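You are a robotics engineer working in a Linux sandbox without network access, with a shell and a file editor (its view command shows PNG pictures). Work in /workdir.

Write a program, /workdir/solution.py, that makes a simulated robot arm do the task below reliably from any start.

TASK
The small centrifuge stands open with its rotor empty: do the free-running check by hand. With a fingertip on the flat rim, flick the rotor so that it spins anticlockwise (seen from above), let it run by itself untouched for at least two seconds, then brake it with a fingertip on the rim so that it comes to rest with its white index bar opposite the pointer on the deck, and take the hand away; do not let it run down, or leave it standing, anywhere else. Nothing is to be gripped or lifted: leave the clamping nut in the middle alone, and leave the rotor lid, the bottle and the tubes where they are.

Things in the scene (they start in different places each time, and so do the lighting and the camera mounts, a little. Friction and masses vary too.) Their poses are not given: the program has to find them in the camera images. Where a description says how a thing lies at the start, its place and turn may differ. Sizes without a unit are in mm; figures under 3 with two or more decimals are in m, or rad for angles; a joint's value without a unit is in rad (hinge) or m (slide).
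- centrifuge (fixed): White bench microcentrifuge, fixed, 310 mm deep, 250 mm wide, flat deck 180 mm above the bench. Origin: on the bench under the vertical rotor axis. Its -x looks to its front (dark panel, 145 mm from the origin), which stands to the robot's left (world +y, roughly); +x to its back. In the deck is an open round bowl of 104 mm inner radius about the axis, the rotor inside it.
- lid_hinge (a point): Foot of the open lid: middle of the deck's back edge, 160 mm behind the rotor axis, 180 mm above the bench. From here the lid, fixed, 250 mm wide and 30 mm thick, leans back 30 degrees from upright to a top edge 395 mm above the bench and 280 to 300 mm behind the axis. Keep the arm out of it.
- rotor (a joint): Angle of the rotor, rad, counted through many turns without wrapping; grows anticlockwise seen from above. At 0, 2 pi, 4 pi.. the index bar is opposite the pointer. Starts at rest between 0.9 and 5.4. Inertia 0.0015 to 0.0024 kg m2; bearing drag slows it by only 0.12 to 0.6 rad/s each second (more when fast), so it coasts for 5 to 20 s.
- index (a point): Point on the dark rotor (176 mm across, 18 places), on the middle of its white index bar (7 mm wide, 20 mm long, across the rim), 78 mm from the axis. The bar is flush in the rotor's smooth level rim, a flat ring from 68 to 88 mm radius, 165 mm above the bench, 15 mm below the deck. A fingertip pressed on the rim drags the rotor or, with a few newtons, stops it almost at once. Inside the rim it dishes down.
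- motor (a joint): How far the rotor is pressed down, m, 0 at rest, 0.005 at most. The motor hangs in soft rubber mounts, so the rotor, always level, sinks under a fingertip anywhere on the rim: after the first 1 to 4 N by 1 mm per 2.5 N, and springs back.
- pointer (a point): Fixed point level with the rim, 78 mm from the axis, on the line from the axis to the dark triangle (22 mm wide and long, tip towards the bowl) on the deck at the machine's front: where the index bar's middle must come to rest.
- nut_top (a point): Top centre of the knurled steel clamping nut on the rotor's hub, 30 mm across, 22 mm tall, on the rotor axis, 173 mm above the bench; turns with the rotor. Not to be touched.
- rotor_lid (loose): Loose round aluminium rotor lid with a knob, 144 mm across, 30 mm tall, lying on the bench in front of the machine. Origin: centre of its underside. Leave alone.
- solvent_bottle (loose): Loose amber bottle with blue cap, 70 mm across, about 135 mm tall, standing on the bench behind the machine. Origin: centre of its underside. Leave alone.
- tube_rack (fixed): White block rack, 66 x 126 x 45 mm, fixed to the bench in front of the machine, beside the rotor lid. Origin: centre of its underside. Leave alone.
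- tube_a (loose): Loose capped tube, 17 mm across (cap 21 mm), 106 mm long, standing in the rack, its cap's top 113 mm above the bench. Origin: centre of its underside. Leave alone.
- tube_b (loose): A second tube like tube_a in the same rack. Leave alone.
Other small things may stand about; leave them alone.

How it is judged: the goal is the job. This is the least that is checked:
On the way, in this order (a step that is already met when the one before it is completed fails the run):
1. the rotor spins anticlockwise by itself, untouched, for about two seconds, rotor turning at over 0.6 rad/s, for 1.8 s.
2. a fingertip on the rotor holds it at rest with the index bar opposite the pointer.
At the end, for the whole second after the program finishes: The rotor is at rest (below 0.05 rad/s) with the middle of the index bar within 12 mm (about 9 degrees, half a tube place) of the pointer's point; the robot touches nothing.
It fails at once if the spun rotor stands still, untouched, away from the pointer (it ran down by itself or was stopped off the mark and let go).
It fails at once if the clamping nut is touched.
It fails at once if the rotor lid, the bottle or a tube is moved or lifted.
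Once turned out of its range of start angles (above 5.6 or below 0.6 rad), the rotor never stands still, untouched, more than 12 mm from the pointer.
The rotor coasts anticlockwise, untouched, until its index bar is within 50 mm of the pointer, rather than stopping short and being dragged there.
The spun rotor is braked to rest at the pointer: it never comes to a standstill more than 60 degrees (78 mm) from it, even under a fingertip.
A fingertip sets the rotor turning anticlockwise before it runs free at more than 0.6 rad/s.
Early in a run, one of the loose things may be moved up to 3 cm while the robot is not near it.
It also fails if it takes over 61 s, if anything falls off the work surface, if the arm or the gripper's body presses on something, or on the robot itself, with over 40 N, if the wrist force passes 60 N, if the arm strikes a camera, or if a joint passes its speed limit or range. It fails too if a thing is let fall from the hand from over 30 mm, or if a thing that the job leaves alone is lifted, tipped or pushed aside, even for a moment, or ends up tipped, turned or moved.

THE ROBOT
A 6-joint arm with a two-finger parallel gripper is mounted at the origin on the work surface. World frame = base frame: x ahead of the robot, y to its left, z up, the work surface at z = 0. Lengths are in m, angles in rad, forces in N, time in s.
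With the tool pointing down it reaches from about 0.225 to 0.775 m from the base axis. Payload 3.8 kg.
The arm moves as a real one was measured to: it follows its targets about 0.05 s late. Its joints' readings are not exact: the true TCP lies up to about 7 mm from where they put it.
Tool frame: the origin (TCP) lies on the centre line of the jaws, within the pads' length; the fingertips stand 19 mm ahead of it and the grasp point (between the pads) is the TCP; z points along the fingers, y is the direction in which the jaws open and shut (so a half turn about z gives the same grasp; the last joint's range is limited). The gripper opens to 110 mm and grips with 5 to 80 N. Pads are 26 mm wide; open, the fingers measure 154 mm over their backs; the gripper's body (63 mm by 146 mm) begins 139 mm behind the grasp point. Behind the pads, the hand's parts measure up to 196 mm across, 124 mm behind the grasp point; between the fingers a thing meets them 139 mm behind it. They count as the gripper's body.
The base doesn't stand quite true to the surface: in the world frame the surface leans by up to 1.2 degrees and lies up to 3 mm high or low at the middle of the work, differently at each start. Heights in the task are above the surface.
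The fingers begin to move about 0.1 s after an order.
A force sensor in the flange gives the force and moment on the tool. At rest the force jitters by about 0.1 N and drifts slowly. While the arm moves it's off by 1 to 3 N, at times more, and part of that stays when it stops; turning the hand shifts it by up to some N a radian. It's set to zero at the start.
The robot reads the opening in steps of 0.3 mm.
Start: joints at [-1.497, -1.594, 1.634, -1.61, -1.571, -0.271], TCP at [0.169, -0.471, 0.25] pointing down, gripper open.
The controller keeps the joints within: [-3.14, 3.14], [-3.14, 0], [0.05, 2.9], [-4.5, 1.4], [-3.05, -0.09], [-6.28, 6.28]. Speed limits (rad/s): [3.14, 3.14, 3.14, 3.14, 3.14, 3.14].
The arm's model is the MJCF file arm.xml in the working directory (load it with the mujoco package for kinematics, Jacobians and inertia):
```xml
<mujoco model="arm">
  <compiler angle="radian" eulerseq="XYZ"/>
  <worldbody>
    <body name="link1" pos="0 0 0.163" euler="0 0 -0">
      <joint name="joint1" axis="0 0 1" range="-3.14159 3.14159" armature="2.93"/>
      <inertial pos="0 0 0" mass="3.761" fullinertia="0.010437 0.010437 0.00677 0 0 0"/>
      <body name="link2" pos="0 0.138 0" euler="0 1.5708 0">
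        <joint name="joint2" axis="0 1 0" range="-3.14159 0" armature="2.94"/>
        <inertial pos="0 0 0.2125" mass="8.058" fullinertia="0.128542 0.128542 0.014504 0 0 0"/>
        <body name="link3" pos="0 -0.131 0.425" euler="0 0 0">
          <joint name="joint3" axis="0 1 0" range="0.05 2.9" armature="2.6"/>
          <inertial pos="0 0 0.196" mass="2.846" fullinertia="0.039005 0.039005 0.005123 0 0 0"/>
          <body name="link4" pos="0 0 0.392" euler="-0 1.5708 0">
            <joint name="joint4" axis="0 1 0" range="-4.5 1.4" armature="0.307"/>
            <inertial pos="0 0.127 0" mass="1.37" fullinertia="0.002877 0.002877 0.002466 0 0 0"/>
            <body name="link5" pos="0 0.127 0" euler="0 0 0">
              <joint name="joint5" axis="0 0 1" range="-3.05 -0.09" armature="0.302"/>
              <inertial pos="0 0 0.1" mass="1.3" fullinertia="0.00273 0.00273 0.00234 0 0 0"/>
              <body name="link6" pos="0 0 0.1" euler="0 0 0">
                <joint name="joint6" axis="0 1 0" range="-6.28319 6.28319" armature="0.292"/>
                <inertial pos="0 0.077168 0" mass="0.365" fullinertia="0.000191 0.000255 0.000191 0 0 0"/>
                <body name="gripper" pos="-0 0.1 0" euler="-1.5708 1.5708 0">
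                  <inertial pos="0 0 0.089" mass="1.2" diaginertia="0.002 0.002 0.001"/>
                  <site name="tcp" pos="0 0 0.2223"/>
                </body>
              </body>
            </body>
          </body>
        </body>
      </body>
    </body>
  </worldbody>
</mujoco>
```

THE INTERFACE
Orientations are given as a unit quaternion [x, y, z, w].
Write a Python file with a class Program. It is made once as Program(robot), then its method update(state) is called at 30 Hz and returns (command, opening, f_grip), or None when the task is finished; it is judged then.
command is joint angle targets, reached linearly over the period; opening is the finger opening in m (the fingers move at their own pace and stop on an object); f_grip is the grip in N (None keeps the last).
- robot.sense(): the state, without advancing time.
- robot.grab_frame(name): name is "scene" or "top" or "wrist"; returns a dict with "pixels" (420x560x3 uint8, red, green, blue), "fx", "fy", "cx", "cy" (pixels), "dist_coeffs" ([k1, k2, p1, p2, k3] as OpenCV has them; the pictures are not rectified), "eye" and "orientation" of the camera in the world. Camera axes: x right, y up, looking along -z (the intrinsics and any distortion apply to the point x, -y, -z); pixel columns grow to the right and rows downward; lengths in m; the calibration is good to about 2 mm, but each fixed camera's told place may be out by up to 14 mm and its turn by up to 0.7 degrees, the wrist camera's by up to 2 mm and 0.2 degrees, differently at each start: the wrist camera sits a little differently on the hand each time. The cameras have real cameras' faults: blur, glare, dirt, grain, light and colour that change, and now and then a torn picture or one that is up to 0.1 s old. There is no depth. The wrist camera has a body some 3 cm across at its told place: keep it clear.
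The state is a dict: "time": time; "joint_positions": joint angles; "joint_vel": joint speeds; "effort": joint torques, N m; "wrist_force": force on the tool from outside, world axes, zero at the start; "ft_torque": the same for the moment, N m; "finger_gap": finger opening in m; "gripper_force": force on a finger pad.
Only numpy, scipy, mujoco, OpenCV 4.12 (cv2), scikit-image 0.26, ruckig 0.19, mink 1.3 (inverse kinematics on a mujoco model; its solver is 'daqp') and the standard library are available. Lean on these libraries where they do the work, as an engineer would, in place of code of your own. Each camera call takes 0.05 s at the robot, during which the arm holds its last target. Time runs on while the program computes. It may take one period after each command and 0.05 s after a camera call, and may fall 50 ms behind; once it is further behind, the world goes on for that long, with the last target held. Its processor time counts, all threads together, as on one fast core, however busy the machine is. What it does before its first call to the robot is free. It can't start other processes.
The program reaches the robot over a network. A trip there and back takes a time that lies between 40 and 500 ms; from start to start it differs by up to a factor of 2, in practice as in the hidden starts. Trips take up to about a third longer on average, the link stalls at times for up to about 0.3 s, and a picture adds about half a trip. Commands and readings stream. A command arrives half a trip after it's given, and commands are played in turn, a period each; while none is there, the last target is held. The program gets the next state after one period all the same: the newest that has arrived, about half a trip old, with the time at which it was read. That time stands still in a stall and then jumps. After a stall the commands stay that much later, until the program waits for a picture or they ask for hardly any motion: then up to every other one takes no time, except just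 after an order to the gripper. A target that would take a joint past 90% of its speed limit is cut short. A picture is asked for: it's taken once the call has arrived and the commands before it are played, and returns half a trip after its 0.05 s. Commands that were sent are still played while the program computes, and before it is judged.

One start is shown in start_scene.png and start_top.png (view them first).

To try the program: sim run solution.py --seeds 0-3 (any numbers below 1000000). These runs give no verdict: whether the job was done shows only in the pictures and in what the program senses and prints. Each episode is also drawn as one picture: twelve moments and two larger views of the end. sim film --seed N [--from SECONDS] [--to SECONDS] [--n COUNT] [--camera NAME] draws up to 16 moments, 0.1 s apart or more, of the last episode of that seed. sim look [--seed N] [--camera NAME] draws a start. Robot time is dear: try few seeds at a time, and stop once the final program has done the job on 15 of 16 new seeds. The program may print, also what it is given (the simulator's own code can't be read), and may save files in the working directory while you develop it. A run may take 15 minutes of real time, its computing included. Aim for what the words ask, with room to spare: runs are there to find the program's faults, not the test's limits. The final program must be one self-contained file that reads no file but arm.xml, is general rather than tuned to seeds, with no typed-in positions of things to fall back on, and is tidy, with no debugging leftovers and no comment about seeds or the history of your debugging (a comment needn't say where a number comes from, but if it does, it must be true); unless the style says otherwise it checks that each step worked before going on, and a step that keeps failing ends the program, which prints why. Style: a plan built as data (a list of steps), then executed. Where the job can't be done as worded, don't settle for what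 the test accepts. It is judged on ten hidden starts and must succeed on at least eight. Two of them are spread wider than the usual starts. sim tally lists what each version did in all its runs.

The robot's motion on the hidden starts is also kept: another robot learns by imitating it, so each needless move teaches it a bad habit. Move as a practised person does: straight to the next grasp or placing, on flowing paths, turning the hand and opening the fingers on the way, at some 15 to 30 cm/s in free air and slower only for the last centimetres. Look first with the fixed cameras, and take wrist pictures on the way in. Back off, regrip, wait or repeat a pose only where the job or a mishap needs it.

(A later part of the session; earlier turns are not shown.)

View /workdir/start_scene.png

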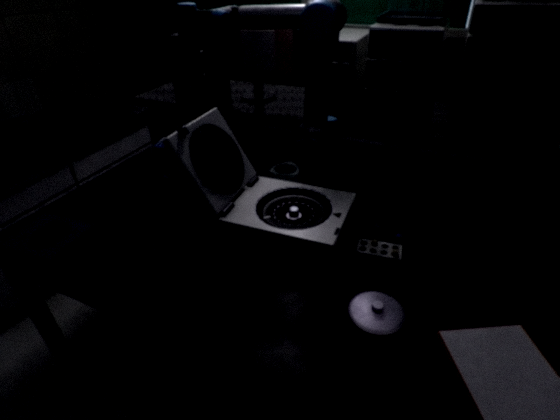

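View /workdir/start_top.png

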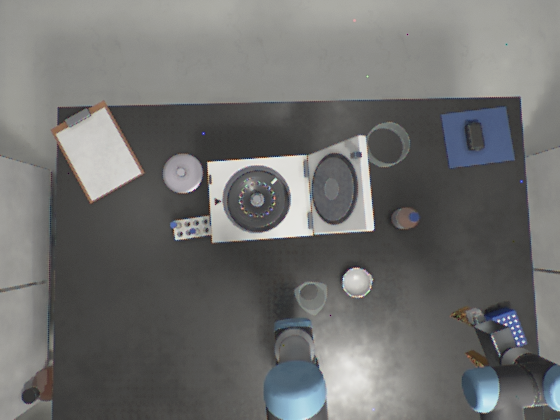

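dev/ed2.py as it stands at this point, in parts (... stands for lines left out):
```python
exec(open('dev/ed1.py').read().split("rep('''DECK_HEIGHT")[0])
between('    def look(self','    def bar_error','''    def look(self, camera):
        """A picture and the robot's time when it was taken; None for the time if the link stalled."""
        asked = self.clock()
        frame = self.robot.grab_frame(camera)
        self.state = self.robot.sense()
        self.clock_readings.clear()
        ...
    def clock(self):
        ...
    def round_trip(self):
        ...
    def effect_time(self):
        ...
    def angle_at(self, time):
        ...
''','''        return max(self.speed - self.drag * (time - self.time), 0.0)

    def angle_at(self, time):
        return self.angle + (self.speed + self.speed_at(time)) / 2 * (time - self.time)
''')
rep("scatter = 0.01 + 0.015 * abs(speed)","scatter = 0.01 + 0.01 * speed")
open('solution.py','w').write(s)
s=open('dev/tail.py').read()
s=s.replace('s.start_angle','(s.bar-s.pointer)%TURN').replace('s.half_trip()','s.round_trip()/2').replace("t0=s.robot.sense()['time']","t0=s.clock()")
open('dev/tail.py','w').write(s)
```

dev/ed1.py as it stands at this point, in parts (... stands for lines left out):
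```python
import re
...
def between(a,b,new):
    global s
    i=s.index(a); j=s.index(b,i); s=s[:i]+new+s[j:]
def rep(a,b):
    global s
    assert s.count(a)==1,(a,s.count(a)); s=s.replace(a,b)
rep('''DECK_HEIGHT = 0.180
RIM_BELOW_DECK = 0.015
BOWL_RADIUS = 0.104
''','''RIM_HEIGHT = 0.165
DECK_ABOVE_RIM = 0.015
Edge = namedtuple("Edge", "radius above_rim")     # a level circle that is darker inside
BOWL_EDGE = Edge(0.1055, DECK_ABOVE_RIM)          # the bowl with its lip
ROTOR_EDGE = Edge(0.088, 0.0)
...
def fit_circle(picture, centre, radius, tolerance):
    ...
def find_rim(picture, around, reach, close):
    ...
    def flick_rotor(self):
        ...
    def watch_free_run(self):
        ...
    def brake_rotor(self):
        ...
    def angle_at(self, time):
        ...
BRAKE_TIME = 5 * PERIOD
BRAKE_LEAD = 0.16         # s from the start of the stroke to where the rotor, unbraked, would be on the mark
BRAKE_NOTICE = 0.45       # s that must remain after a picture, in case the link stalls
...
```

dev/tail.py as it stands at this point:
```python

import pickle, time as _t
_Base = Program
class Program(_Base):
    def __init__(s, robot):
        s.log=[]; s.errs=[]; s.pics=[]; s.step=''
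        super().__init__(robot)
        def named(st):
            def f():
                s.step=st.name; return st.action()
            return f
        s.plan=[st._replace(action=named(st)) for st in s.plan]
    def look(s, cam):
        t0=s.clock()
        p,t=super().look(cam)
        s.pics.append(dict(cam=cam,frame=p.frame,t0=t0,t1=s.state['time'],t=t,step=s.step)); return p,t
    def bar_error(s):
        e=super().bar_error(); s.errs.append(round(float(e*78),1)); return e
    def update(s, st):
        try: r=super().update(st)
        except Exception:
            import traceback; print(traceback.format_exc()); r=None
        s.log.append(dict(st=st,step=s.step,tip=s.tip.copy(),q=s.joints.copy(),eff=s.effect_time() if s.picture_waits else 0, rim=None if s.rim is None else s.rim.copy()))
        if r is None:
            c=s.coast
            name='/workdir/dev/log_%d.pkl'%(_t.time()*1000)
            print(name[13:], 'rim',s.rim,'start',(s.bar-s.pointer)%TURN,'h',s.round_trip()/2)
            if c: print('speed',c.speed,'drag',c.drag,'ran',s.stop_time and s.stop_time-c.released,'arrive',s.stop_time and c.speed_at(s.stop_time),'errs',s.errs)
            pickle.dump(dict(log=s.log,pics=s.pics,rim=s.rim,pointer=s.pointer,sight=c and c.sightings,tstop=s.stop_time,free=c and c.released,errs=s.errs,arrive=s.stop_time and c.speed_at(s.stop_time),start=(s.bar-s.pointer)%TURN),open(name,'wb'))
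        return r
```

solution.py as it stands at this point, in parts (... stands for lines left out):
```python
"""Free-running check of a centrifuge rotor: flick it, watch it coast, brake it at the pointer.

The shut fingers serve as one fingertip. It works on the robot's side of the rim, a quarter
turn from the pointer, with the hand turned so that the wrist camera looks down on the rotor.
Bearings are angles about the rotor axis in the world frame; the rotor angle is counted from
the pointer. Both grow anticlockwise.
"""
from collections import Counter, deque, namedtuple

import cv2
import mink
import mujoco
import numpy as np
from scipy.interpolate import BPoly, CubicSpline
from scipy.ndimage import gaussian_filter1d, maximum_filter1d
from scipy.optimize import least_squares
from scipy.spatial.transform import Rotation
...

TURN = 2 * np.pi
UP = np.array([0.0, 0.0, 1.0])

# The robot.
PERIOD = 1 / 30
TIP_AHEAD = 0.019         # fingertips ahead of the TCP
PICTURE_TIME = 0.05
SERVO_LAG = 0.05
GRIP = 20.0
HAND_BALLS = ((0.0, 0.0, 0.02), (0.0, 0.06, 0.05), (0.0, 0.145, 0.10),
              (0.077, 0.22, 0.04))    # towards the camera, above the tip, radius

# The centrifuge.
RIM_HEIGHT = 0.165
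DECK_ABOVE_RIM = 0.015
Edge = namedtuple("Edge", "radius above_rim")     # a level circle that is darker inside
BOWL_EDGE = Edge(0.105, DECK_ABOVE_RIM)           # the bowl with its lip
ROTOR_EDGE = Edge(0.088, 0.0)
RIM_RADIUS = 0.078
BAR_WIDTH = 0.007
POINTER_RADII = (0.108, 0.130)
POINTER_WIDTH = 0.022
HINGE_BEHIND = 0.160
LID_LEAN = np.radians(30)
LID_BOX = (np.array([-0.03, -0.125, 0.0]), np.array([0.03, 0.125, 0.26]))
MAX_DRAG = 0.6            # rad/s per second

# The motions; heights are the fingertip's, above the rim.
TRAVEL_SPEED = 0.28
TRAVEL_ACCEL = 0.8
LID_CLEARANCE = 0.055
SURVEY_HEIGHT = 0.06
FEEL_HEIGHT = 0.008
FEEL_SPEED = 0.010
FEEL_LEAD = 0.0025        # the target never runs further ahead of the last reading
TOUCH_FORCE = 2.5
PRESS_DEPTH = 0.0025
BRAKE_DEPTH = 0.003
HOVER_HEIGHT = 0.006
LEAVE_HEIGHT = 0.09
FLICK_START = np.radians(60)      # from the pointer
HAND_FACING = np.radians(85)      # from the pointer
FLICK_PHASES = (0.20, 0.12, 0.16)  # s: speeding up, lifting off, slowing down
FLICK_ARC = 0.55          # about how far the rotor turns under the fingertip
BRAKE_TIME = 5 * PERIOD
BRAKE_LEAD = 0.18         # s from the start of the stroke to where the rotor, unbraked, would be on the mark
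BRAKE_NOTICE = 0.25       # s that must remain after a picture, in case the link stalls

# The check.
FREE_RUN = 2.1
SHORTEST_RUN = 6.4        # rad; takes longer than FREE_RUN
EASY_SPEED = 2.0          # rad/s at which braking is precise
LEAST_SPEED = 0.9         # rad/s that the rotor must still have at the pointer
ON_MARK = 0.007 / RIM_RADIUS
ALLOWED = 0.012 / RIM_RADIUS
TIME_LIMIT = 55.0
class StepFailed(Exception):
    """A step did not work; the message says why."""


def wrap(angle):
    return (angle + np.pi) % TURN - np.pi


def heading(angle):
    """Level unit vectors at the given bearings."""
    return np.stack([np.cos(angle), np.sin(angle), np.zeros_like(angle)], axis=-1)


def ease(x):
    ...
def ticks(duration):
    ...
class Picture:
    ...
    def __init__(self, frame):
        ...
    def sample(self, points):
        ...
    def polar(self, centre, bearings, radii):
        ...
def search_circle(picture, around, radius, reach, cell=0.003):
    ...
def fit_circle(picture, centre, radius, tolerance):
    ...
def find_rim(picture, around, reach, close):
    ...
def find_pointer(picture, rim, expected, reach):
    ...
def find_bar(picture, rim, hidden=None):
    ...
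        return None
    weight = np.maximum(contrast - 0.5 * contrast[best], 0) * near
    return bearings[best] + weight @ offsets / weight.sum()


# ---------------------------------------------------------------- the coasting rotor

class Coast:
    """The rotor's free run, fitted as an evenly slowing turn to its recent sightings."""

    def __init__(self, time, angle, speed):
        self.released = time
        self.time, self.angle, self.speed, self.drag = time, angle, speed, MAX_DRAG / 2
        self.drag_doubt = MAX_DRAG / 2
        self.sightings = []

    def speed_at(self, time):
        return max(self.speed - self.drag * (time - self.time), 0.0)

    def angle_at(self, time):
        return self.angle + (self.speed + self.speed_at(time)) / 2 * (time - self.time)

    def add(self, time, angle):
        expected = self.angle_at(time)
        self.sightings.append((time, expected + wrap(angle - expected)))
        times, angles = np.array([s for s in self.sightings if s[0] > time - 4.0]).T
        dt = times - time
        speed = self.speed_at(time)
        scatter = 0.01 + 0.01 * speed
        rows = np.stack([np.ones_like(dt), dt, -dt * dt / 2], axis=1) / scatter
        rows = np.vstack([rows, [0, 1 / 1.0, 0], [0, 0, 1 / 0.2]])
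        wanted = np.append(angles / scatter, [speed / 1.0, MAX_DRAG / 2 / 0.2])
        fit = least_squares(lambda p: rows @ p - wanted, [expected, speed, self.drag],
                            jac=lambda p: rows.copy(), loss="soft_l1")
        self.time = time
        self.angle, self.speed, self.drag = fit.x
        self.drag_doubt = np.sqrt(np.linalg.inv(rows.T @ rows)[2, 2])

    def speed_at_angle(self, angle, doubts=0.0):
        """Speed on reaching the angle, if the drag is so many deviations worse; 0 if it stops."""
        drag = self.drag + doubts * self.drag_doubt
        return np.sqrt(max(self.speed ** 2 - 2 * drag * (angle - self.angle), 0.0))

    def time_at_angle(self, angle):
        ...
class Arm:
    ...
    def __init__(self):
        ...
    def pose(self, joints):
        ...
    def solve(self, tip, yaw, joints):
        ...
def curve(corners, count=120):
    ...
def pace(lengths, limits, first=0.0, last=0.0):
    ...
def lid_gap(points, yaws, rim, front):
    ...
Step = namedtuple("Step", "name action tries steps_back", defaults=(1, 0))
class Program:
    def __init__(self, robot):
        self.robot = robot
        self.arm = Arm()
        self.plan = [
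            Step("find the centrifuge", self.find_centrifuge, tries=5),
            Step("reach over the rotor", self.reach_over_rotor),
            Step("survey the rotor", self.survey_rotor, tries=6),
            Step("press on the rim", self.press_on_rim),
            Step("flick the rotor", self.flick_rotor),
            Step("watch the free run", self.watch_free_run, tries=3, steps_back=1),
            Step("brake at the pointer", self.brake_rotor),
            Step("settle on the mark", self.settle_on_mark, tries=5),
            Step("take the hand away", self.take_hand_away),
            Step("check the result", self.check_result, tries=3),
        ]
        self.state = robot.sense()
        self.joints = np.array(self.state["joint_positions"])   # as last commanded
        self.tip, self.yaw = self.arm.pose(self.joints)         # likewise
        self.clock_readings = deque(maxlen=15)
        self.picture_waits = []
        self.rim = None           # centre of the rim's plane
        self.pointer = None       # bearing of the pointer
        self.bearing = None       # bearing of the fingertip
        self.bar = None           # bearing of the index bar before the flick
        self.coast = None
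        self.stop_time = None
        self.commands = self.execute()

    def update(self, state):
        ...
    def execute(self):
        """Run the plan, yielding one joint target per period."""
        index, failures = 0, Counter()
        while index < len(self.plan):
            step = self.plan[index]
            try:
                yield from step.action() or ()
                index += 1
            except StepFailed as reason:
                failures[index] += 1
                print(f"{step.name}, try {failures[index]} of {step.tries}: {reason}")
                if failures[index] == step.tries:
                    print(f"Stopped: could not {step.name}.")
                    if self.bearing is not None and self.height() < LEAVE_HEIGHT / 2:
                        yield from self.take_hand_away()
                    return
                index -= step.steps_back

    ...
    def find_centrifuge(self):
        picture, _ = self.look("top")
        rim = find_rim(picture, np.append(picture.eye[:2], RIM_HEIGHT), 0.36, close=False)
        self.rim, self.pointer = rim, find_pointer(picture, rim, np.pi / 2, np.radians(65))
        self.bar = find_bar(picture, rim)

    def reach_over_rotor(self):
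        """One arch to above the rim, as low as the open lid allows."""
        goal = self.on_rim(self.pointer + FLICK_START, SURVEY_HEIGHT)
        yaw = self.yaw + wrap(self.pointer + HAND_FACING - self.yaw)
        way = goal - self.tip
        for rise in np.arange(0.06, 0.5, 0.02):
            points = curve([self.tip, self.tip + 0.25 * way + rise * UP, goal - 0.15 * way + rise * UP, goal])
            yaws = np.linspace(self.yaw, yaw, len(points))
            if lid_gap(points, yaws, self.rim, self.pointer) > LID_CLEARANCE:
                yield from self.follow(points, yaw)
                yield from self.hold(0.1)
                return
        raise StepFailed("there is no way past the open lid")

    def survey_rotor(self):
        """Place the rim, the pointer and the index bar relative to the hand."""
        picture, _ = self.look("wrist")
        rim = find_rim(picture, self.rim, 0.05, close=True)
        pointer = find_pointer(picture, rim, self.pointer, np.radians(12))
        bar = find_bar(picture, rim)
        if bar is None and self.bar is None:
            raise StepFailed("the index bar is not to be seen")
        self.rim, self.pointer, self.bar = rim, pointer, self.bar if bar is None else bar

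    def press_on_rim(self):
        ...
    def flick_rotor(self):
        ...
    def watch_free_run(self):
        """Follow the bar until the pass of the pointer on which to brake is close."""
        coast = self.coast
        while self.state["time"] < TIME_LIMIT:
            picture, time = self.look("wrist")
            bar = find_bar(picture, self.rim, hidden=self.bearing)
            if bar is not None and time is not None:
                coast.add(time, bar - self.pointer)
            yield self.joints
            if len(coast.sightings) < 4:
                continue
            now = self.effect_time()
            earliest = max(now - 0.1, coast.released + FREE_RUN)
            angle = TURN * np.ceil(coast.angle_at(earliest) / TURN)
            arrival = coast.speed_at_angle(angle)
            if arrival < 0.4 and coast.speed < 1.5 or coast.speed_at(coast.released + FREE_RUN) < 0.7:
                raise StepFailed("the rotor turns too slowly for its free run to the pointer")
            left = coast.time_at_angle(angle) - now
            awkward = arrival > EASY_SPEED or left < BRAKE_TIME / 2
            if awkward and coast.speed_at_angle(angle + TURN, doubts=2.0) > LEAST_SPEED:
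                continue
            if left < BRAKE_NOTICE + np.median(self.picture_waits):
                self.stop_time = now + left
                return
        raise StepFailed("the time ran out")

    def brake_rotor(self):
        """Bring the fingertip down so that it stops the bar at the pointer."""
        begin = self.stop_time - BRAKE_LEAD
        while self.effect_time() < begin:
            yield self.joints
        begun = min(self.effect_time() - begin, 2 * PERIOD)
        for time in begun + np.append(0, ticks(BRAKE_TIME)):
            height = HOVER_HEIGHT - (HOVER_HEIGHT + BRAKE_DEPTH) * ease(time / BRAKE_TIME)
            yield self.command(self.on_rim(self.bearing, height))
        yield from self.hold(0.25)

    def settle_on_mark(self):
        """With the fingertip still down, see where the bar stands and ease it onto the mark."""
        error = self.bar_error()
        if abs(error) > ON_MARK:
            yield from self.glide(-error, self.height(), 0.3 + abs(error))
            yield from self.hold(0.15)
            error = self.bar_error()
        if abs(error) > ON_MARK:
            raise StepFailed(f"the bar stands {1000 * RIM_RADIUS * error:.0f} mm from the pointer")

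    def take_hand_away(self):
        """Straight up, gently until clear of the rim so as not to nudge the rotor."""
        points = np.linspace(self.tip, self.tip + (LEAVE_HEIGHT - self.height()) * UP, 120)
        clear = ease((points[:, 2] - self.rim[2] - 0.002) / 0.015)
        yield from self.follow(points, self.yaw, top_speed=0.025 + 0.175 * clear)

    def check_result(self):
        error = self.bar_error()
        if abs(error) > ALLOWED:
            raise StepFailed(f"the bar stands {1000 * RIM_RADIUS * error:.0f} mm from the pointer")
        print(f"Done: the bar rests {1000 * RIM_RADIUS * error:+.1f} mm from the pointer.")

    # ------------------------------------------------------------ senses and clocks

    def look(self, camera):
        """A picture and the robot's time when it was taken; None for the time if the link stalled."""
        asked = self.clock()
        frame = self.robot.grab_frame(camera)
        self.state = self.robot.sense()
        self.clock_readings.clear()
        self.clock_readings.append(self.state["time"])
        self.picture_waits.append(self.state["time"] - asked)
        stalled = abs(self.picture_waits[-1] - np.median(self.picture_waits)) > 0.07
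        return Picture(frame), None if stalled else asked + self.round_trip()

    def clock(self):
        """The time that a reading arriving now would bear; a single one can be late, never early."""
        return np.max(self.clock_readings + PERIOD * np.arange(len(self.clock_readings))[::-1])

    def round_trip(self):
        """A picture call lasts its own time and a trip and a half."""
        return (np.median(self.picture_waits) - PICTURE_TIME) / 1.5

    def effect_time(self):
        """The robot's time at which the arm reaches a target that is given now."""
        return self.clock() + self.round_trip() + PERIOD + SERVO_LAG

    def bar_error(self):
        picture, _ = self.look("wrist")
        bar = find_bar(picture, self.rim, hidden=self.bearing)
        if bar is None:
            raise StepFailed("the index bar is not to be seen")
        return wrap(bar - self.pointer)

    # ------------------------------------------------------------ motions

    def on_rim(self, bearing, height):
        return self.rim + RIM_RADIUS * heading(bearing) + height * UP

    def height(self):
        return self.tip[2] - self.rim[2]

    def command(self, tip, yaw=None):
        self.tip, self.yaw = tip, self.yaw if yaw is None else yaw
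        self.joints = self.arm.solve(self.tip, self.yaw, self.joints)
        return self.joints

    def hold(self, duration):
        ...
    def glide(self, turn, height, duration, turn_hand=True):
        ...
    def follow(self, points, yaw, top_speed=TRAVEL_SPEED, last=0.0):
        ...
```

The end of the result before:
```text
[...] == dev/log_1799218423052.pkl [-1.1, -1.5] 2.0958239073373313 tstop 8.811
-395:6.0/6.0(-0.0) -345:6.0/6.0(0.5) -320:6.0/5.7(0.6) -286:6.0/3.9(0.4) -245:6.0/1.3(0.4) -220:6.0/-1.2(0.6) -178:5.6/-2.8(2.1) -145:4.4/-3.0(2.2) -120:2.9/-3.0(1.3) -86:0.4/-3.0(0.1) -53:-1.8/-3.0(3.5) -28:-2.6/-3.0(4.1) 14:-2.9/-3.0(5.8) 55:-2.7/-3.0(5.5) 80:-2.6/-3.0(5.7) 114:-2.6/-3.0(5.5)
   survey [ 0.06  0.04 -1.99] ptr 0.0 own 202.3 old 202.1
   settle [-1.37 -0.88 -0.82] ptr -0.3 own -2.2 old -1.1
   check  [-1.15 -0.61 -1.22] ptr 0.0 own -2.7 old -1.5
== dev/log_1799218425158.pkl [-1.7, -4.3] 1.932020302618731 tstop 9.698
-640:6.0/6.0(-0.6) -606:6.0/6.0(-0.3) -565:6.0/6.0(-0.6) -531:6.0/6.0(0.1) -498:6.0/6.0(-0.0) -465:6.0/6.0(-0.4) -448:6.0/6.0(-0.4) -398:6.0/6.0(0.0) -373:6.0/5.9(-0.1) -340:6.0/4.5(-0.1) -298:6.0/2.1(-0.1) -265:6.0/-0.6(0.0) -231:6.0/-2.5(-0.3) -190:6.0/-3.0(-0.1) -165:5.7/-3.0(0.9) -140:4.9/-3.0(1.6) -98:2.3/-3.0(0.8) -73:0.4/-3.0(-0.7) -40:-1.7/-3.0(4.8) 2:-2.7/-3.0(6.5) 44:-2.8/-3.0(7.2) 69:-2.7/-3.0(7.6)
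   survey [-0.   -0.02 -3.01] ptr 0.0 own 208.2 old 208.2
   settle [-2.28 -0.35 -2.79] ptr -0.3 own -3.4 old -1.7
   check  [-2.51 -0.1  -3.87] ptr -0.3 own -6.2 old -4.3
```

```bash
cd /workdir; cat > dev/est.py <<'E'
import sys,pickle,glob,itertools; sys.path.insert(0,'.')
from solution import *
np.set_printoptions(precision=1,suppress=True,linewidth=220)
R=[]
for p in sorted(glob.glob('dev/log_*.pkl')):
    L=pickle.load(open(p,'rb')); rim=L['rim']
    if not L['tstop']: continue
    W=[q for q in L['pics'] if q['step'].startswith('watch')]
    pic=Picture(W[1]['frame']); r2=find_rim(pic,rim,.01,True); a2=find_pointer(pic,r2,L['pointer'],.1)
    B=[e for e in L['log'] if e['step'].startswith('brake')]
    z=np.array([e['tip'][2]-rim[2] for e in B]); t=np.array([e['st']['time'] for e in B]); k=np.argmax(z<0)
    clk=np.max(t[:k]-np.arange(k)*PERIOD); tc=clk+np.interp(0,-z[k-1:k+1],[k-1,k])*PERIOD
    S=[q for q in L['pics'] if q['step'].startswith('settle')][0]
    Fl=[e for e in L['log'] if e['step'].startswith('flick')]
    out={}
    for nm,(r,a) in dict(old=(rim,L['pointer']),own=(r2,a2)).items():
        rows=[]
        for q in W:
            b=find_bar(Picture(q['frame']),r,L['pointer']+2.1)
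            if b is not None: rows.append((q['t0'],q['t1']-q['t0'],b-a))
        rows=np.array(rows); tt=rows[:,0]-rows[0,0]; rows[:,2]=np.unwrap(rows[:,2]-2.8*tt)+2.8*tt
        out[nm]=(rows,wrap(find_bar(Picture(S['frame']),r)-a))
    R.append((out,tc,np.median([q['t1']-q['t0'] for q in L['pics']])))
def run(nm,w,sd,loss,show=False):
    E=[]
    for out,tc,med in R:
        rows,err=out[nm]; rows=rows[np.abs(rows[:,1]-med)<.06]
        dt=rows[:,0]+w*(rows[:,1]-med)-tc; sc=.025
        def res(p):
            r=(p[0]+p[1]*dt-p[2]*dt*dt/2-rows[:,2])/sc
            if loss=='asym': r=np.where(r>0,np.sqrt(2*np.log1p(r*r/2)),r)
            if loss=='soft': r=np.sign(r)*np.sqrt(2*(np.sqrt(1+r*r)-1))
            return np.append(r,(p[2]-.38)/sd)
        c=np.polyfit(dt,rows[:,2],2); f=least_squares(res,[c[2],c[1],-2*c[0]])
        E.append(wrap(err-f.x[0])/f.x[1]*1e3)
        if show: print('%.2f %.2f'%tuple(f.x[1:]),f.fun[:-1]*sc/3*1e3)
    return np.array(E)
for a in itertools.product(('old','own'),(0,.25,.5),(.2,.07),('soft','asym')):
    E=run(*a); print(a,'mean %.0f sd %.0f'%(E.mean(),E.std()),E.round(0))
run('own',.25,.07,'asym',True)
E
python dev/est.py
```

```text
('old', 0, 0.2, 'soft') mean 169 sd 52 [156. 141. 143. 206. 149. 134. 217. 300.  93. 155. 166.]
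('old', 0, 0.2, 'asym') mean 165 sd 46 [158. 153. 175. 207. 143. 124. 193. 274.  91. 131. 161.]
('old', 0, 0.07, 'soft') mean 155 sd 37 [145. 133. 144. 178. 144. 142. 172. 253.  95. 150. 152.]
('old', 0, 0.07, 'asym') mean 153 sd 32 [148. 145. 161. 188. 142. 135. 166. 223.  93. 130. 150.]
('old', 0.25, 0.2, 'soft') mean 168 sd 50 [161. 143. 115. 197. 173. 130. 199. 297. 102. 157. 176.]
('old', 0.25, 0.2, 'asym') mean 161 sd 37 [161. 152. 141. 197. 167. 126. 178. 249. 103. 132. 169.]
('old', 0.25, 0.07, 'soft') mean 155 sd 33 [149. 136. 132. 175. 164. 137. 162. 239. 102. 151. 159.]
('old', 0.25, 0.07, 'asym') mean 152 sd 26 [150. 144. 144. 179. 163. 134. 157. 208. 102. 131. 157.]
('old', 0.5, 0.2, 'soft') mean 169 sd 52 [168. 147.  94. 184. 199. 128. 182. 298. 111. 156. 186.]
('old', 0.5, 0.2, 'asym') mean 160 sd 34 [168. 153. 116. 185. 193. 127. 163. 231. 115. 132. 177.]
('old', 0.5, 0.07, 'soft') mean 155 sd 31 [153. 140. 124. 167. 185. 134. 151. 229. 108. 150. 164.]
('old', 0.5, 0.07, 'asym') mean 151 sd 24 [153. 146. 131. 169. 185. 134. 146. 194. 112. 131. 165.]
('own', 0, 0.2, 'soft') mean 138 sd 53 [ 92. 128. 129. 163. 105. 115. 206. 273.  85. 119. 108.]
('own', 0, 0.2, 'asym') mean 135 sd 46 [ 91. 137. 156. 165.  98.  98. 186. 240.  84. 112. 116.]
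('own', 0, 0.07, 'soft') mean 130 sd 38 [106. 122. 128. 149. 106. 124. 156. 236.  88. 117. 104.]
('own', 0, 0.07, 'asym') mean 128 sd 32 [100. 131. 143. 153. 100. 115. 150. 204.  87. 111. 110.]
('own', 0.25, 0.2, 'soft') mean 137 sd 49 [100. 129. 100. 154. 122. 110. 189. 270.  94. 120. 118.]
('own', 0.25, 0.2, 'asym') mean 131 sd 34 [ 97. 135. 123. 155. 122. 103. 171. 211.  95. 112. 123.]
('own', 0.25, 0.07, 'soft') mean 129 sd 33 [109. 123. 115. 143. 121. 119. 146. 223.  95. 118. 112.]
('own', 0.25, 0.07, 'asym') mean 127 sd 24 [104. 130. 126. 144. 121. 115. 141. 189.  96. 111. 116.]
('own', 0.5, 0.2, 'soft') mean 137 sd 48 [107. 132.  79. 143. 142. 108. 172. 271. 103. 120. 127.]
('own', 0.5, 0.2, 'asym') mean 130 sd 28 [106. 137.  97. 143. 146. 106. 155. 195. 106. 112. 131.]
('own', 0.5, 0.07, 'soft') mean 129 sd 29 [112. 127. 106. 134. 139. 116. 135. 213. 102. 118. 119.]
('own', 0.5, 0.07, 'asym') mean 126 sd 19 [110. 131. 112. 134. 143. 114. 130. 174. 105. 112. 123.]
2.60 0.35 [ 0.4 -0.4 -2.8  3.8 -4.4  8.2 -2.5  0.2 11.2 -5.4]
2.36 0.42 [ -5.5   4.2   8.5  10.1  -1.7 -13.4   5.5  -0.8  -0.7  -1.1   3.2]
2.04 0.38 [  1.6  10.6 -13.9   5.4   4.4   2.9  -4.8]
2.25 0.43 [-0.2  5.2 -1.6  2.4 -5.2 -0.9 -2.5  4.1  1.9 -2.1]
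2.25 0.39 [-6.2  9.5  5.  12.7 -5.9 -5.4  0.5 -4.4  5.1 -0.   6.4 -3.8]
2.15 0.35 [-7.8  9.7  5.7 -1.3  2.5 -0.9 -7.3  4.8]
1.98 0.47 [23.3  8.5 -2.2 -5.4 -5.3 -0.6  0.2  4.8  1.7]
2.04 0.40 [ 9.8 -8.2  4.1  3.7 -4.4 -4.5 16.6]
2.62 0.37 [-3.5 12.3 -3.3 -0.1  8.9 -4.9  4.8 -6.5  1.9  0.8]
2.23 0.39 [-0.7 17.9 -1.1 -5.4  3.5  0.4  2.8 -9.5  1.9  2.6  3.  14.7 -5.3]
2.02 0.43 [ -4.4   1.2   8.9  10.4  -0.8  -3.7 -15.6   8.1   8.5  -0. ]
```

```bash
cd /workdir; cat > dev/ed3.py <<'E'
exec(open('dev/ed1.py').read().split("rep('''DECK_HEIGHT")[0])
between('class Coast:','    def speed_at(self','''class Coast:
    """The rotor's free run, fitted as an evenly slowing turn to its recent sightings."""

    def __init__(self, time, angle, speed):
        self.released = self.time = time
        self.angle, self.speed = angle, speed
        self.drag, self.drag_doubt = USUAL_DRAG
        self.sightings = []       # when the picture was asked for, how long it took, the angle

''')
between('    def add(self','    def speed_at_angle','''    def add(self, time, wait, angle, usual_wait):
        """Refit with one more sighting. Pictures held up by the link cannot be dated and are left out."""
        guess = np.array([self.angle_at(time), self.speed_at(time), self.drag])
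        self.sightings.append((time, wait, guess[0] + wrap(angle - guess[0])))
        times, waits, angles = np.array(self.sightings).T
        usable = (np.abs(waits - usual_wait) < 0.06) & (times > time - 4.0)
        count = usable.sum()
        dt = (times + (waits - usual_wait) / 2 - time)[usable]
        scatter = 0.01 + 0.005 * guess[1]
        rows = np.vstack([np.column_stack([np.ones(count), dt, -dt * dt / 2]) / scatter,
                          np.diag([1.0, 1.0, 1 / USUAL_DRAG[1]])])
        wanted = np.append(angles[usable] / scatter, [*guess[:2], USUAL_DRAG[0] / USUAL_DRAG[1]])

        def misfit(p):
            # An old picture shows the bar behind its place, so that side is forgiven sooner.
            errors = rows @ p - wanted
            seen = errors[:count]
            give = np.where(seen > 0, 1.4, 4.0)
            return np.append(np.sign(seen) * give * np.sqrt(np.log1p((seen / give) ** 2)), errors[count:])

        rough = least_squares(lambda p: rows @ p - wanted, guess, loss="soft_l1").x
        self.angle, self.speed, self.drag = least_squares(misfit, rough).x
        self.time = time
        self.drag_doubt = np.sqrt(np.linalg.inv(rows.T @ rows)[2, 2])

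''')
rep('MAX_DRAG = 0.6            # rad/s per second\n','MAX_DRAG = 0.6            # rad/s per second\nUSUAL_DRAG = (0.38, 0.09)  # and its spread\n')
between('    def look(self','    def on_rim','''    def look(self, camera):
        asked = self.clock()
        frame = self.robot.grab_frame(camera)
        self.state = self.robot.sense()
        self.clock_readings.clear()
        self.clock_readings.append(self.state["time"])
        self.picture_waits.append(self.state["time"] - asked)
        return Picture(frame)

    def clock(self):
        """The time that a reading arriving now would bear; a single one can be late, never early."""
        return np.max(self.clock_readings + PERIOD * np.arange(len(self.clock_readings))[::-1])

    def effect_time(self):
        """When a picture would have to be asked for to show the arm at a target given now.

        Calls for pictures and commands cross the same link, so its delay drops out."""
        return self.clock() + PERIOD + SERVO_LAG

    def see_angle(self):
        """The rotor angle in a new wrist picture, against the bowl and pointer in it if they show; or None."""
        picture = self.look("wrist")
        with suppress(StepFailed):
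            rim = find_rim(picture, self.rim, 0.006, close=True)
            if np.linalg.norm((rim - self.rim)[:2]) < 0.005:
                self.landmarks = rim, find_pointer(picture, rim, self.pointer, np.radians(3))
        rim, pointer = self.landmarks
        bar = find_bar(picture, rim, hidden=self.bearing)
        return None if bar is None else wrap(bar - pointer)

    def bar_error(self):
        angle = self.see_angle()
        if angle is None:
            raise StepFailed("the index bar is not to be seen")
        return angle

    # ------------------------------------------------------------ motions

''')
s=s.replace('picture, _ = self.look','picture = self.look')
between('            picture, time = self.look','            yield self.joints\n            if len(coast','''            asked, seen = self.clock(), self.see_angle()
            usual_wait = np.median(self.picture_waits)
            if seen is not None:
                coast.add(asked, self.picture_waits[-1], seen, usual_wait)
''')
rep('BRAKE_NOTICE + np.median(self.picture_waits)','BRAKE_NOTICE + usual_wait')
rep('''self.bar if bar is None else bar
''','''self.bar if bar is None else bar
        self.landmarks = rim.copy(), pointer
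''')
rep('        self.coast = None\n','        self.landmarks = None     # rim and pointer as the wrist camera last saw them\n        self.coast = None\n')
rep('import Counter, deque, namedtuple\n','import Counter, deque, namedtuple\nfrom contextlib import suppress\n')
rep('PICTURE_TIME = 0.05\n','')
rep('BRAKE_LEAD = 0.18 ','BRAKE_LEAD = 0.145')
rep('BRAKE_NOTICE = 0.25 ','BRAKE_NOTICE = 0.22 ')
between('        points = np.linspace(self.tip','    def check_result','''        while self.height() < 0.0015:
            yield self.command(self.tip + FEEL_SPEED * PERIOD * UP)
        points = np.linspace(self.tip, self.tip + (LEAVE_HEIGHT - self.height()) * UP, 120)
        yield from self.follow(points, self.yaw, top_speed=0.2)

''')
open('solution.py','w').write(s)
s=open('dev/tail.py').read()
s=s.replace("p,t=super().look(cam)","p=super().look(cam)").replace("t=t,","").replace("return p,t","return p").replace("'h',s.round_trip()/2","'wait',np.median(s.picture_waits).round(3),'pics',sum(q['step'][:5]=='watch' for q in s.pics),c and len(c.sightings)")
s=s.replace("s.effect_time() if s.picture_waits else 0","s.effect_time()")
open('dev/tail.py','w').write(s)
E
python dev/ed3.py
cat > dev/stress.py <<'E'

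_B2 = Program
class Program(_B2):
    # first flick deliberately off: weak or strong, chosen by the start
    def flick_rotor(s):
        global MAX_DRAG
        weak = s.rim[1] > 0.05
        if s.coast is None:
            MAX_DRAG = 0.12 if weak else 0.85; print('weak' if weak else 'strong')
        else:
            MAX_DRAG = 0.6; print('reflick at', s.state['time'], s.coast.speed, s.coast.angle)
        return super().flick_rotor()
E
cat solution.py dev/tail.py dev/stress.py > dev/dbg2.py; sim run dev/dbg2.py --seeds 100,101,104
```

```text
seed 100: ran (13.96 s)
  peaks (forces smoothed over 0.04 s; joint_speed as a share of its limit): {'wrist_N': 7.15, 'joint_speed': 0.22}
  printed:
    strong
    Done: the bar rests -2.6 mm from the pointer.
    log_1799218567457.pkl rim [ 0.57496162 -0.02639919  0.16911608] start 5.280587844901407 wait 0.183 pics 20 16
    speed 2.03137984298153 drag 0.32745197574014445 ran 4.840533186682356 arrive 1.872936795007885 errs [-2.0, -2.6]
seed 101: ran (11.5 s)
  peaks (forces smoothed over 0.04 s; joint_speed as a share of its limit): {'wrist_N': 6.4, 'joint_speed': 0.23}
  printed:
    weak
    Done: the bar rests -3.5 mm from the pointer.
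    log_1799218562735.pkl rim [0.6370149  0.12393024 0.16750567] start 2.228057972732899 wait 0.192 pics 8 8
    speed 1.4706836367585006 drag 0.24198291539648856 ran 2.3172549712217307 arrive 1.3370393026828824 errs [-2.8, -3.5]
seed 104: ran (10.82 s)
  peaks (forces smoothed over 0.04 s; joint_speed as a share of its limit): {'wrist_N': 6.18, 'joint_speed': 0.23}
  printed:
    weak
    Done: the bar rests -2.7 mm from the pointer.
    log_1799218563814.pkl rim [0.6578199  0.13251619 0.1702206 ] start 2.593362622681463 wait 0.15 pics 10 10
    speed 1.2368583989717024 drag 0.27163949705657287 ran 2.33117576836705 arrive 1.1192722429644997 errs [-1.6, -2.7]
seed 100 drawn, picture: /workdir/pics/film_16_100.png
seed 101 drawn, picture: /workdir/pics/film_16_101.png
seed 104 drawn, picture: /workdir/pics/film_16_104.png
3 run
```

```bash
cd /workdir; cat > dev/stress.py <<'E'

_B2 = Program
class Program(_B2):
    def flick_rotor(s):
        global MAX_DRAG
        weak = s.rim[1] < 0.05
        first = s.coast is None
        if first:
            MAX_DRAG = 0.12 if weak else 0.6; print('weak' if weak else 'stall')
        else:
            MAX_DRAG = 0.6; print('reflick at', s.state['time'], s.coast.speed, s.coast.angle)
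        for i,q in enumerate(super().flick_rotor()):
            yield q
            if first and not weak and i==(6 if s.rim[1]>.1 else 5):
                for _ in range(6): yield q
E
cat solution.py dev/tail.py dev/stress.py > dev/dbg2.py; sim run dev/dbg2.py --seeds 100,102,104
```

```text
seed 100: ran (17.47 s)
  peaks (forces smoothed over 0.04 s; joint_speed as a share of its limit): {'wrist_N': 6.63, 'joint_speed': 0.22}
  printed:
    weak
    watch the free run, try 1 of 3: the rotor turns too slowly for its free run to the pointer
    reflick at 7.0083 1.3467370713710614 0.5188979737323927
    Done: the bar rests +2.0 mm from the pointer.
    log_1799218602945.pkl rim [ 0.57496162 -0.02639919  0.16911608] start 5.280587844901407 wait 0.183 pics 31 23
    speed 1.7167733376967564 drag 0.2996070615780511 ran 6.527040172694664 arrive 1.5433786951385344 errs [3.1, 2.0]
seed 102: ran (12.54 s)
  peaks (forces smoothed over 0.04 s; joint_speed as a share of its limit): {'wrist_N': 8.08, 'joint_speed': 0.25}
  printed:
    stall
    Done: the bar rests +5.2 mm from the pointer.
    log_1799218592384.pkl rim [0.52679632 0.05316775 0.16777594] start 3.982953579899776 wait 0.225 pics 10 8
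    speed 1.9917794917548552 drag 0.36381832848851964 ran 3.5542486291539745 arrive 1.7743924755830665 errs [5.9, 5.2]
seed 104: ran (15.92 s)
  peaks (forces smoothed over 0.04 s; joint_speed as a share of its limit): {'wrist_N': 8.11, 'joint_speed': 0.23}
  printed:
    stall
    watch the free run, try 1 of 3: the rotor turns too slowly for its free run to the pointer
    reflick at 6.5167 0.9086549779222808 3.8847924336656017
    watch the free run, try 2 of 3: the rotor turns too slowly for its free run to the pointer
    reflick at 8.2333 0.8478758770938051 5.694824679992041
    Done: the bar rests -4.1 mm from the pointer.
    log_1799218599324.pkl rim [0.6578199  0.13251619 0.1702206 ] start 2.593362622681463 wait 0.15 pics 26 15
    speed 2.5436620804806167 drag 0.376308729452472 ran 3.8369127953552766 arrive 2.369213082126878 errs [-4.0, -4.1]
seed 100 drawn, picture: /workdir/pics/film_19_100.png
seed 102 drawn, picture: /workdir/pics/film_19_102.png
seed 104 drawn, picture: /workdir/pics/film_19_104.png
3 run
```

```bash
cd /workdir; python - <<'E'
import sys,pickle; sys.path.insert(0,'.')
from solution import *
np.set_printoptions(precision=2,suppress=True,linewidth=200)
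L=pickle.load(open('dev/log_1799218599324.pkl','rb')); arm=Arm(); rim=L['rim']
def pol(t):
    d=t-rim; return np.array([np.degrees(wrap(np.arctan2(d[1],d[0])-L['pointer'])), d[2]*1e3])
for e in L['log']:
    st=e['st']
    if 5.4<st['time']<9.5: print(e['step'][:5],'%.3f'%st['time'],pol(arm.pose(st['joint_positions'])[0]),st['wrist_force'][2].round(1),pol(e['tip']))
for q in L['pics']:
    if q['step'][:5]=='watch' and q['t0']<10:
        b=find_bar(Picture(q['frame']),rim); print(round(q['t0'],2),round(q['t1']-q['t0'],2),b and round((b-L['pointer'])%TURN,2))
E
```

```text
flick 5.433 [86.31 -1.18] 3.4 [86.59 -1.55]
flick 5.458 [87.18 -1.08] 3.4 [86.59 -1.55]
flick 5.500 [87.15 -1.07] 3.4 [93.24  0.7 ]
flick 5.525 [87.01 -1.06] 2.8 [99.89  3.31]
flick 5.558 [86.85 -1.13] 3.1 [106.54   5.37]
flick 5.592 [86.83 -1.14] 2.8 [112.57   6.  ]
flick 5.625 [88.82 -0.5 ] -0.7 [116.92   6.  ]
flick 5.650 [92.6   0.74] -0.6 [119.22   6.  ]
flick 5.692 [100.8    3.62] 0.9 [119.83   6.  ]
flick 5.717 [105.89   5.08] 1.6 [119.83   6.  ]
watch 5.758 [113.41   6.36] 1.1 [119.83   6.  ]
watch 5.958 [120.02   5.92] 0.0 [119.83   6.  ]
watch 6.150 [119.86   6.02] -0.2 [119.83   6.  ]
watch 6.325 [119.85   6.02] -0.1 [119.83   6.  ]
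flick 6.517 [119.84   6.02] -0.2 [118.66   6.  ]
flick 6.550 [119.86   6.04] 0.0 [115.4   6. ]
flick 6.575 [119.85   5.98] 0.1 [110.49   6.  ]
flick 6.617 [119.72   6.02] 0.3 [104.32   6.  ]
flick 6.650 [119.1    5.89] 0.3 [97.33  6.  ]
flick 6.675 [117.74   5.83] -0.1 [89.92  6.  ]
flick 6.717 [113.21   5.8 ] 0.8 [82.51  6.  ]
flick 6.750 [107.81   5.78] 0.2 [75.51  6.  ]
flick 6.783 [101.25   5.81] -1.1 [69.35  6.  ]
flick 6.817 [94.02  5.97] -0.1 [64.43  6.  ]
flick 6.850 [86.54  6.09] 0.0 [61.18  6.  ]
flick 6.883 [79.23  6.12] -0.2 [60.  6.]
flick 6.917 [72.55  6.23] 0.5 [60.12  5.05]
flick 6.950 [66.9   6.24] 0.5 [61.06  2.8 ]
flick 6.975 [63.6   6.26] 0.6 [63.32  0.19]
flick 7.017 [60.35  6.17] 0.7 [67.08 -1.87]
flick 7.042 [59.68  5.86] 1.5 [72.16 -2.5 ]
flick 7.083 [60.18  4.03] 2.1 [78.06 -2.5 ]
flick 7.117 [61.85  1.72] 0.0 [84.09 -1.55]
flick 7.158 [65.83 -1.14] 2.7 [90.11  0.7 ]
flick 7.158 [65.83 -1.14] 2.7 [96.13  3.31]
flick 7.158 [65.83 -1.14] 2.7 [102.15   5.37]
flick 7.233 [77.6  -2.34] 4.1 [107.62   6.  ]
flick 7.283 [83.83 -1.36] 3.6 [111.55   6.  ]
flick 7.317 [85.27 -0.94] 0.4 [113.64   6.  ]
flick 7.358 [89.93  0.85] -2.1 [114.19   6.  ]
flick 7.392 [95.68  3.08] -0.9 [114.19   6.  ]
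watch 7.408 [98.71  4.24] 0.9 [114.19   6.  ]
watch 7.658 [114.41   5.93] -0.3 [114.19   6.  ]
watch 7.850 [114.21   6.01] -0.2 [114.19   6.  ]
watch 8.042 [114.21   5.98] -0.1 [114.19   6.  ]
flick 8.233 [114.19   5.97] -0.2 [113.13   6.  ]
flick 8.275 [114.18   5.99] -0.2 [110.18   6.  ]
flick 8.292 [114.18   6.  ] 0.0 [105.72   6.  ]
flick 8.333 [114.09   5.98] 0.0 [100.14   6.  ]
flick 8.375 [113.26   5.96] -0.0 [93.81  6.  ]
flick 8.392 [112.3    5.87] 0.3 [87.1  6. ]
flick 8.433 [108.22   5.8 ] -0.3 [80.38  6.  ]
flick 8.475 [101.9    5.84] 0.0 [74.05  6.  ]
flick 8.508 [95.79  5.95] 0.0 [68.47  6.  ]
flick 8.533 [90.82  6.  ] 0.3 [64.01  6.  ]
flick 8.575 [82.36  5.98] 1.0 [61.07  6.  ]
flick 8.600 [77.41  6.1 ] 0.4 [60.  6.]
flick 8.633 [71.33  6.2 ] 0.8 [60.15  5.05]
flick 8.675 [65.15  6.21] 0.4 [61.32  2.8 ]
flick 8.700 [62.44  6.18] 0.5 [64.13  0.19]
flick 8.742 [60.01  6.1 ] 2.0 [68.8  -1.87]
flick 8.758 [59.73  5.79] 1.8 [75.11 -2.5 ]
flick 8.800 [60.4   4.03] 2.2 [82.44 -2.5 ]
flick 8.825 [61.75  2.32] 1.1 [89.92 -1.55]
flick 8.875 [66.91 -1.11] 3.4 [97.4  0.7]
flick 8.900 [70.23 -2.03] 3.3 [104.88   3.31]
flick 8.933 [74.84 -2.48] 4.8 [112.36   5.37]
flick 8.958 [78.8  -2.32] 4.9 [119.15   6.  ]
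flick 9.000 [87.45 -1.42] 2.8 [124.04   6.  ]
flick 9.033 [95.    0.29] -0.0 [126.63   6.  ]
flick 9.067 [102.62   2.57] -0.5 [127.32   6.  ]
flick 9.083 [106.44   3.74] -0.4 [127.32   6.  ]
watch 9.133 [117.26   6.22] 2.2 [127.32   6.  ]
watch 9.350 [127.51   5.84] 0.1 [127.32   6.  ]
5.77 0.16 3.3
5.96 0.16 3.5
6.15 0.15 3.69
6.33 0.15 3.87
7.43 0.2 5.13
7.66 0.15 5.33
7.85 0.15 5.52
8.04 0.16 5.71
9.14 0.17 1.37
9.35 0.15 None
9.54 0.17 2.77
9.75 0.13 3.45
9.92 0.15 4.06
```

```bash
cd /workdir; cat > dev/ed4.py <<'E'
exec(open('dev/ed1.py').read().split("rep('''DECK_HEIGHT")[0])
between('        for rise in np.arange','    def survey_rotor','''        arches = [curve([self.tip, self.tip + 0.25 * way + rise * UP, goal - 0.15 * way + rise * UP, goal])
                  for rise in np.arange(0.06, 0.46, 0.02)]
        yaws = np.linspace(self.yaw, yaw, len(arches[0]))
        gaps = np.array([lid_gap(points, yaws, self.rim, self.pointer) for points in arches])
        if gaps.max() < LID_CLEARANCE / 2:
            raise StepFailed("there is no way past the open lid")
        yield from self.follow(arches[np.argmax(gaps >= min(LID_CLEARANCE, gaps.max()))], yaw)
        yield from self.hold(0.1)

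''')
rep('if failures[index] == step.tries:','if failures[index] == step.tries or self.clock() > TIME_LIMIT:')
rep('''            if len(coast.sightings) < 4:
                continue
            now = self.effect_time()
''','''            now = self.effect_time()
            if now - coast.time > 3.0:
                raise StepFailed("the index bar is not to be seen")
            if len(coast.sightings) < 4:
                continue
''')
rep('''                self.stop_time = now + left
''','''                self.stop_time = now + left
                print(f"Free run of {self.stop_time - coast.released:.1f} s, down to {arrival:.1f} rad/s.")
''')
rep('''        begin = self.stop_time - BRAKE_LEAD
''','''        self.free_force = self.state["wrist_force"][2]
        begin = self.stop_time - BRAKE_LEAD
''')
rep('        self.stop_time = None\n','        self.stop_time = None\n        self.free_force = None    # upward wrist force with the fingertip clear of the rim\n')
between('        error = self.bar_error()\n        if abs(error) > ON_MARK:\n            yield','    def take_hand','''        error = self.bar_error()
        if self.state["wrist_force"][2] - self.free_force < 0.6 * TOUCH_FORCE:
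            yield from self.glide(0.0, self.height() - 0.001, 0.1)
            yield from self.hold(0.1)
            raise StepFailed("the fingertip does not press on the rim")
        print(f"Held {millimetres(error)} from the pointer.")
        if abs(error) > ON_MARK:
            yield from self.glide(-error, self.height(), 0.3 + abs(error))
            yield from self.hold(0.15)
            error = self.bar_error()
        if abs(error) > ON_MARK:
            raise StepFailed(f"the bar stands {millimetres(error)} from the pointer")

''')
rep('{1000 * RIM_RADIUS * error:.0f} mm','{millimetres(error)}')
rep('{1000 * RIM_RADIUS * error:+.1f} mm','{millimetres(error)}')
rep('def heading(angle)','''def millimetres(angle):
    """A rotor angle as a distance along the rim, for printing."""
    return f"{1000 * RIM_RADIUS * angle:+.1f} mm"


def heading(angle)''')
rep('''        if angle is None:
            raise StepFailed("the index bar is not to be seen")
        return angle''','''        if angle is None or abs(angle) > np.radians(70):
            raise StepFailed("the index bar is not to be seen near the pointer")
        return angle''')
rep('LEAVE_HEIGHT = 0.09','LEAVE_HEIGHT = 0.12')
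open('solution.py','w').write(s)
E
python dev/ed4.py
cat > dev/reach.py <<'E'
import sys,pickle,glob,itertools,time; sys.path.insert(0,'.')
from solution import *
class R:
    def sense(s): return dict(joint_positions=np.array([-1.497,-1.594,1.634,-1.61,-1.571,-.271]),time=0)
for x,y,a in itertools.product((.42,.55,.70),(-.12,.3),(50,90,130)):
    p=Program(R()); p.rim=np.array([x,y,.165]); p.pointer=np.radians(a)
    try:
        t=time.process_time(); Q=[];T=[];Y=[]
        for q in p.reach_over_rotor(): Q.append(q);T.append(p.tip);Y.append(p.yaw)
        Q=np.array(Q);T=np.array(T)
        print(x,y,a,'t %.1f top %.2f gap %.3f qd %.2f v %.2f cpu/tick %.4f'%(len(Q)/30,T[:,2].max(),lid_gap(T,np.array(Y),p.rim,p.pointer),np.abs(np.diff(Q,axis=0)).max()*30,np.linalg.norm(np.diff(T,axis=0),axis=1).max()*30,(time.process_time()-t)/len(Q)),Q[:,2].min().round(2))
    except StepFailed as e: print(x,y,a,e)
# wrist vision over every logged picture
n=f=0;C=[]
for p in sorted(glob.glob('dev/log_*.pkl')):
    L=pickle.load(open(p,'rb'))
    for q in L['pics']:
        if q['cam']=='wrist':
            n+=1; pic=Picture(q['frame'])
            try: r=find_rim(pic,L['rim'],.006,True); find_pointer(pic,r,L['pointer'],.05); C.append(np.linalg.norm((r-L['rim'])[:2]))
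            except StepFailed as e: f+=1; print(p,q['step'],e)
print(n,f,np.percentile(C,[50,99,100]))
W=[[q for q in pickle.load(open(p,'rb'))['pics'] if q['step'][:5]=='settl'][0]['frame']['pixels'][:330,60:460,::-1] for p in sorted(glob.glob('dev/log_*.pkl'))[:12]]
cv2.imwrite('m.png',np.vstack([np.hstack(W[i:i+4]) for i in (0,4,8)]))
E
python dev/reach.py
```

View /workdir/m.png

```text
0.42 -0.12 50 there is no way past the open lid
0.42 -0.12 90 there is no way past the open lid
0.42 -0.12 130 t 1.9 top 0.27 gap 0.125 qd 0.96 v 0.28 cpu/tick 0.0008 1.63
0.42 0.3 50 t 4.4 top 0.51 gap 0.065 qd 1.05 v 0.28 cpu/tick 0.0007 1.04
0.42 0.3 90 t 4.3 top 0.51 gap 0.064 qd 1.11 v 0.28 cpu/tick 0.0007 1.07
0.42 0.3 130 t 3.3 top 0.27 gap 0.084 qd 1.11 v 0.28 cpu/tick 0.0007 1.64
0.55 -0.12 50 t 3.5 top 0.51 gap 0.062 qd 0.70 v 0.28 cpu/tick 0.0008 0.76
0.55 -0.12 90 t 2.5 top 0.33 gap 0.056 qd 0.67 v 0.28 cpu/tick 0.0007 1.51
0.55 -0.12 130 t 2.1 top 0.27 gap 0.137 qd 0.76 v 0.28 cpu/tick 0.0008 1.63
0.55 0.3 50 t 4.5 top 0.51 gap 0.058 qd 0.86 v 0.28 cpu/tick 0.0007 0.89
0.55 0.3 90 t 4.3 top 0.48 gap 0.056 qd 0.89 v 0.28 cpu/tick 0.0007 1.09
0.55 0.3 130 t 3.4 top 0.27 gap 0.108 qd 0.88 v 0.28 cpu/tick 0.0007 1.51
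0.7 -0.12 50 t 3.7 top 0.50 gap 0.058 qd 0.67 v 0.28 cpu/tick 0.0008 0.56
0.7 -0.12 90 t 2.7 top 0.27 gap 0.076 qd 0.61 v 0.28 cpu/tick 0.0007 1.26
0.7 -0.12 130 t 2.5 top 0.27 gap 0.137 qd 0.73 v 0.28 cpu/tick 0.0008 1.26
0.7 0.3 50 t 4.8 top 0.53 gap 0.063 qd 0.73 v 0.28 cpu/tick 0.0007 0.31
0.7 0.3 90 t 4.2 top 0.42 gap 0.062 qd 0.75 v 0.28 cpu/tick 0.0008 0.92
0.7 0.3 130 t 3.6 top 0.27 gap 0.125 qd 0.75 v 0.28 cpu/tick 0.0008 1.08
287 0 [0.00142169 0.00261294 0.00267969]
```

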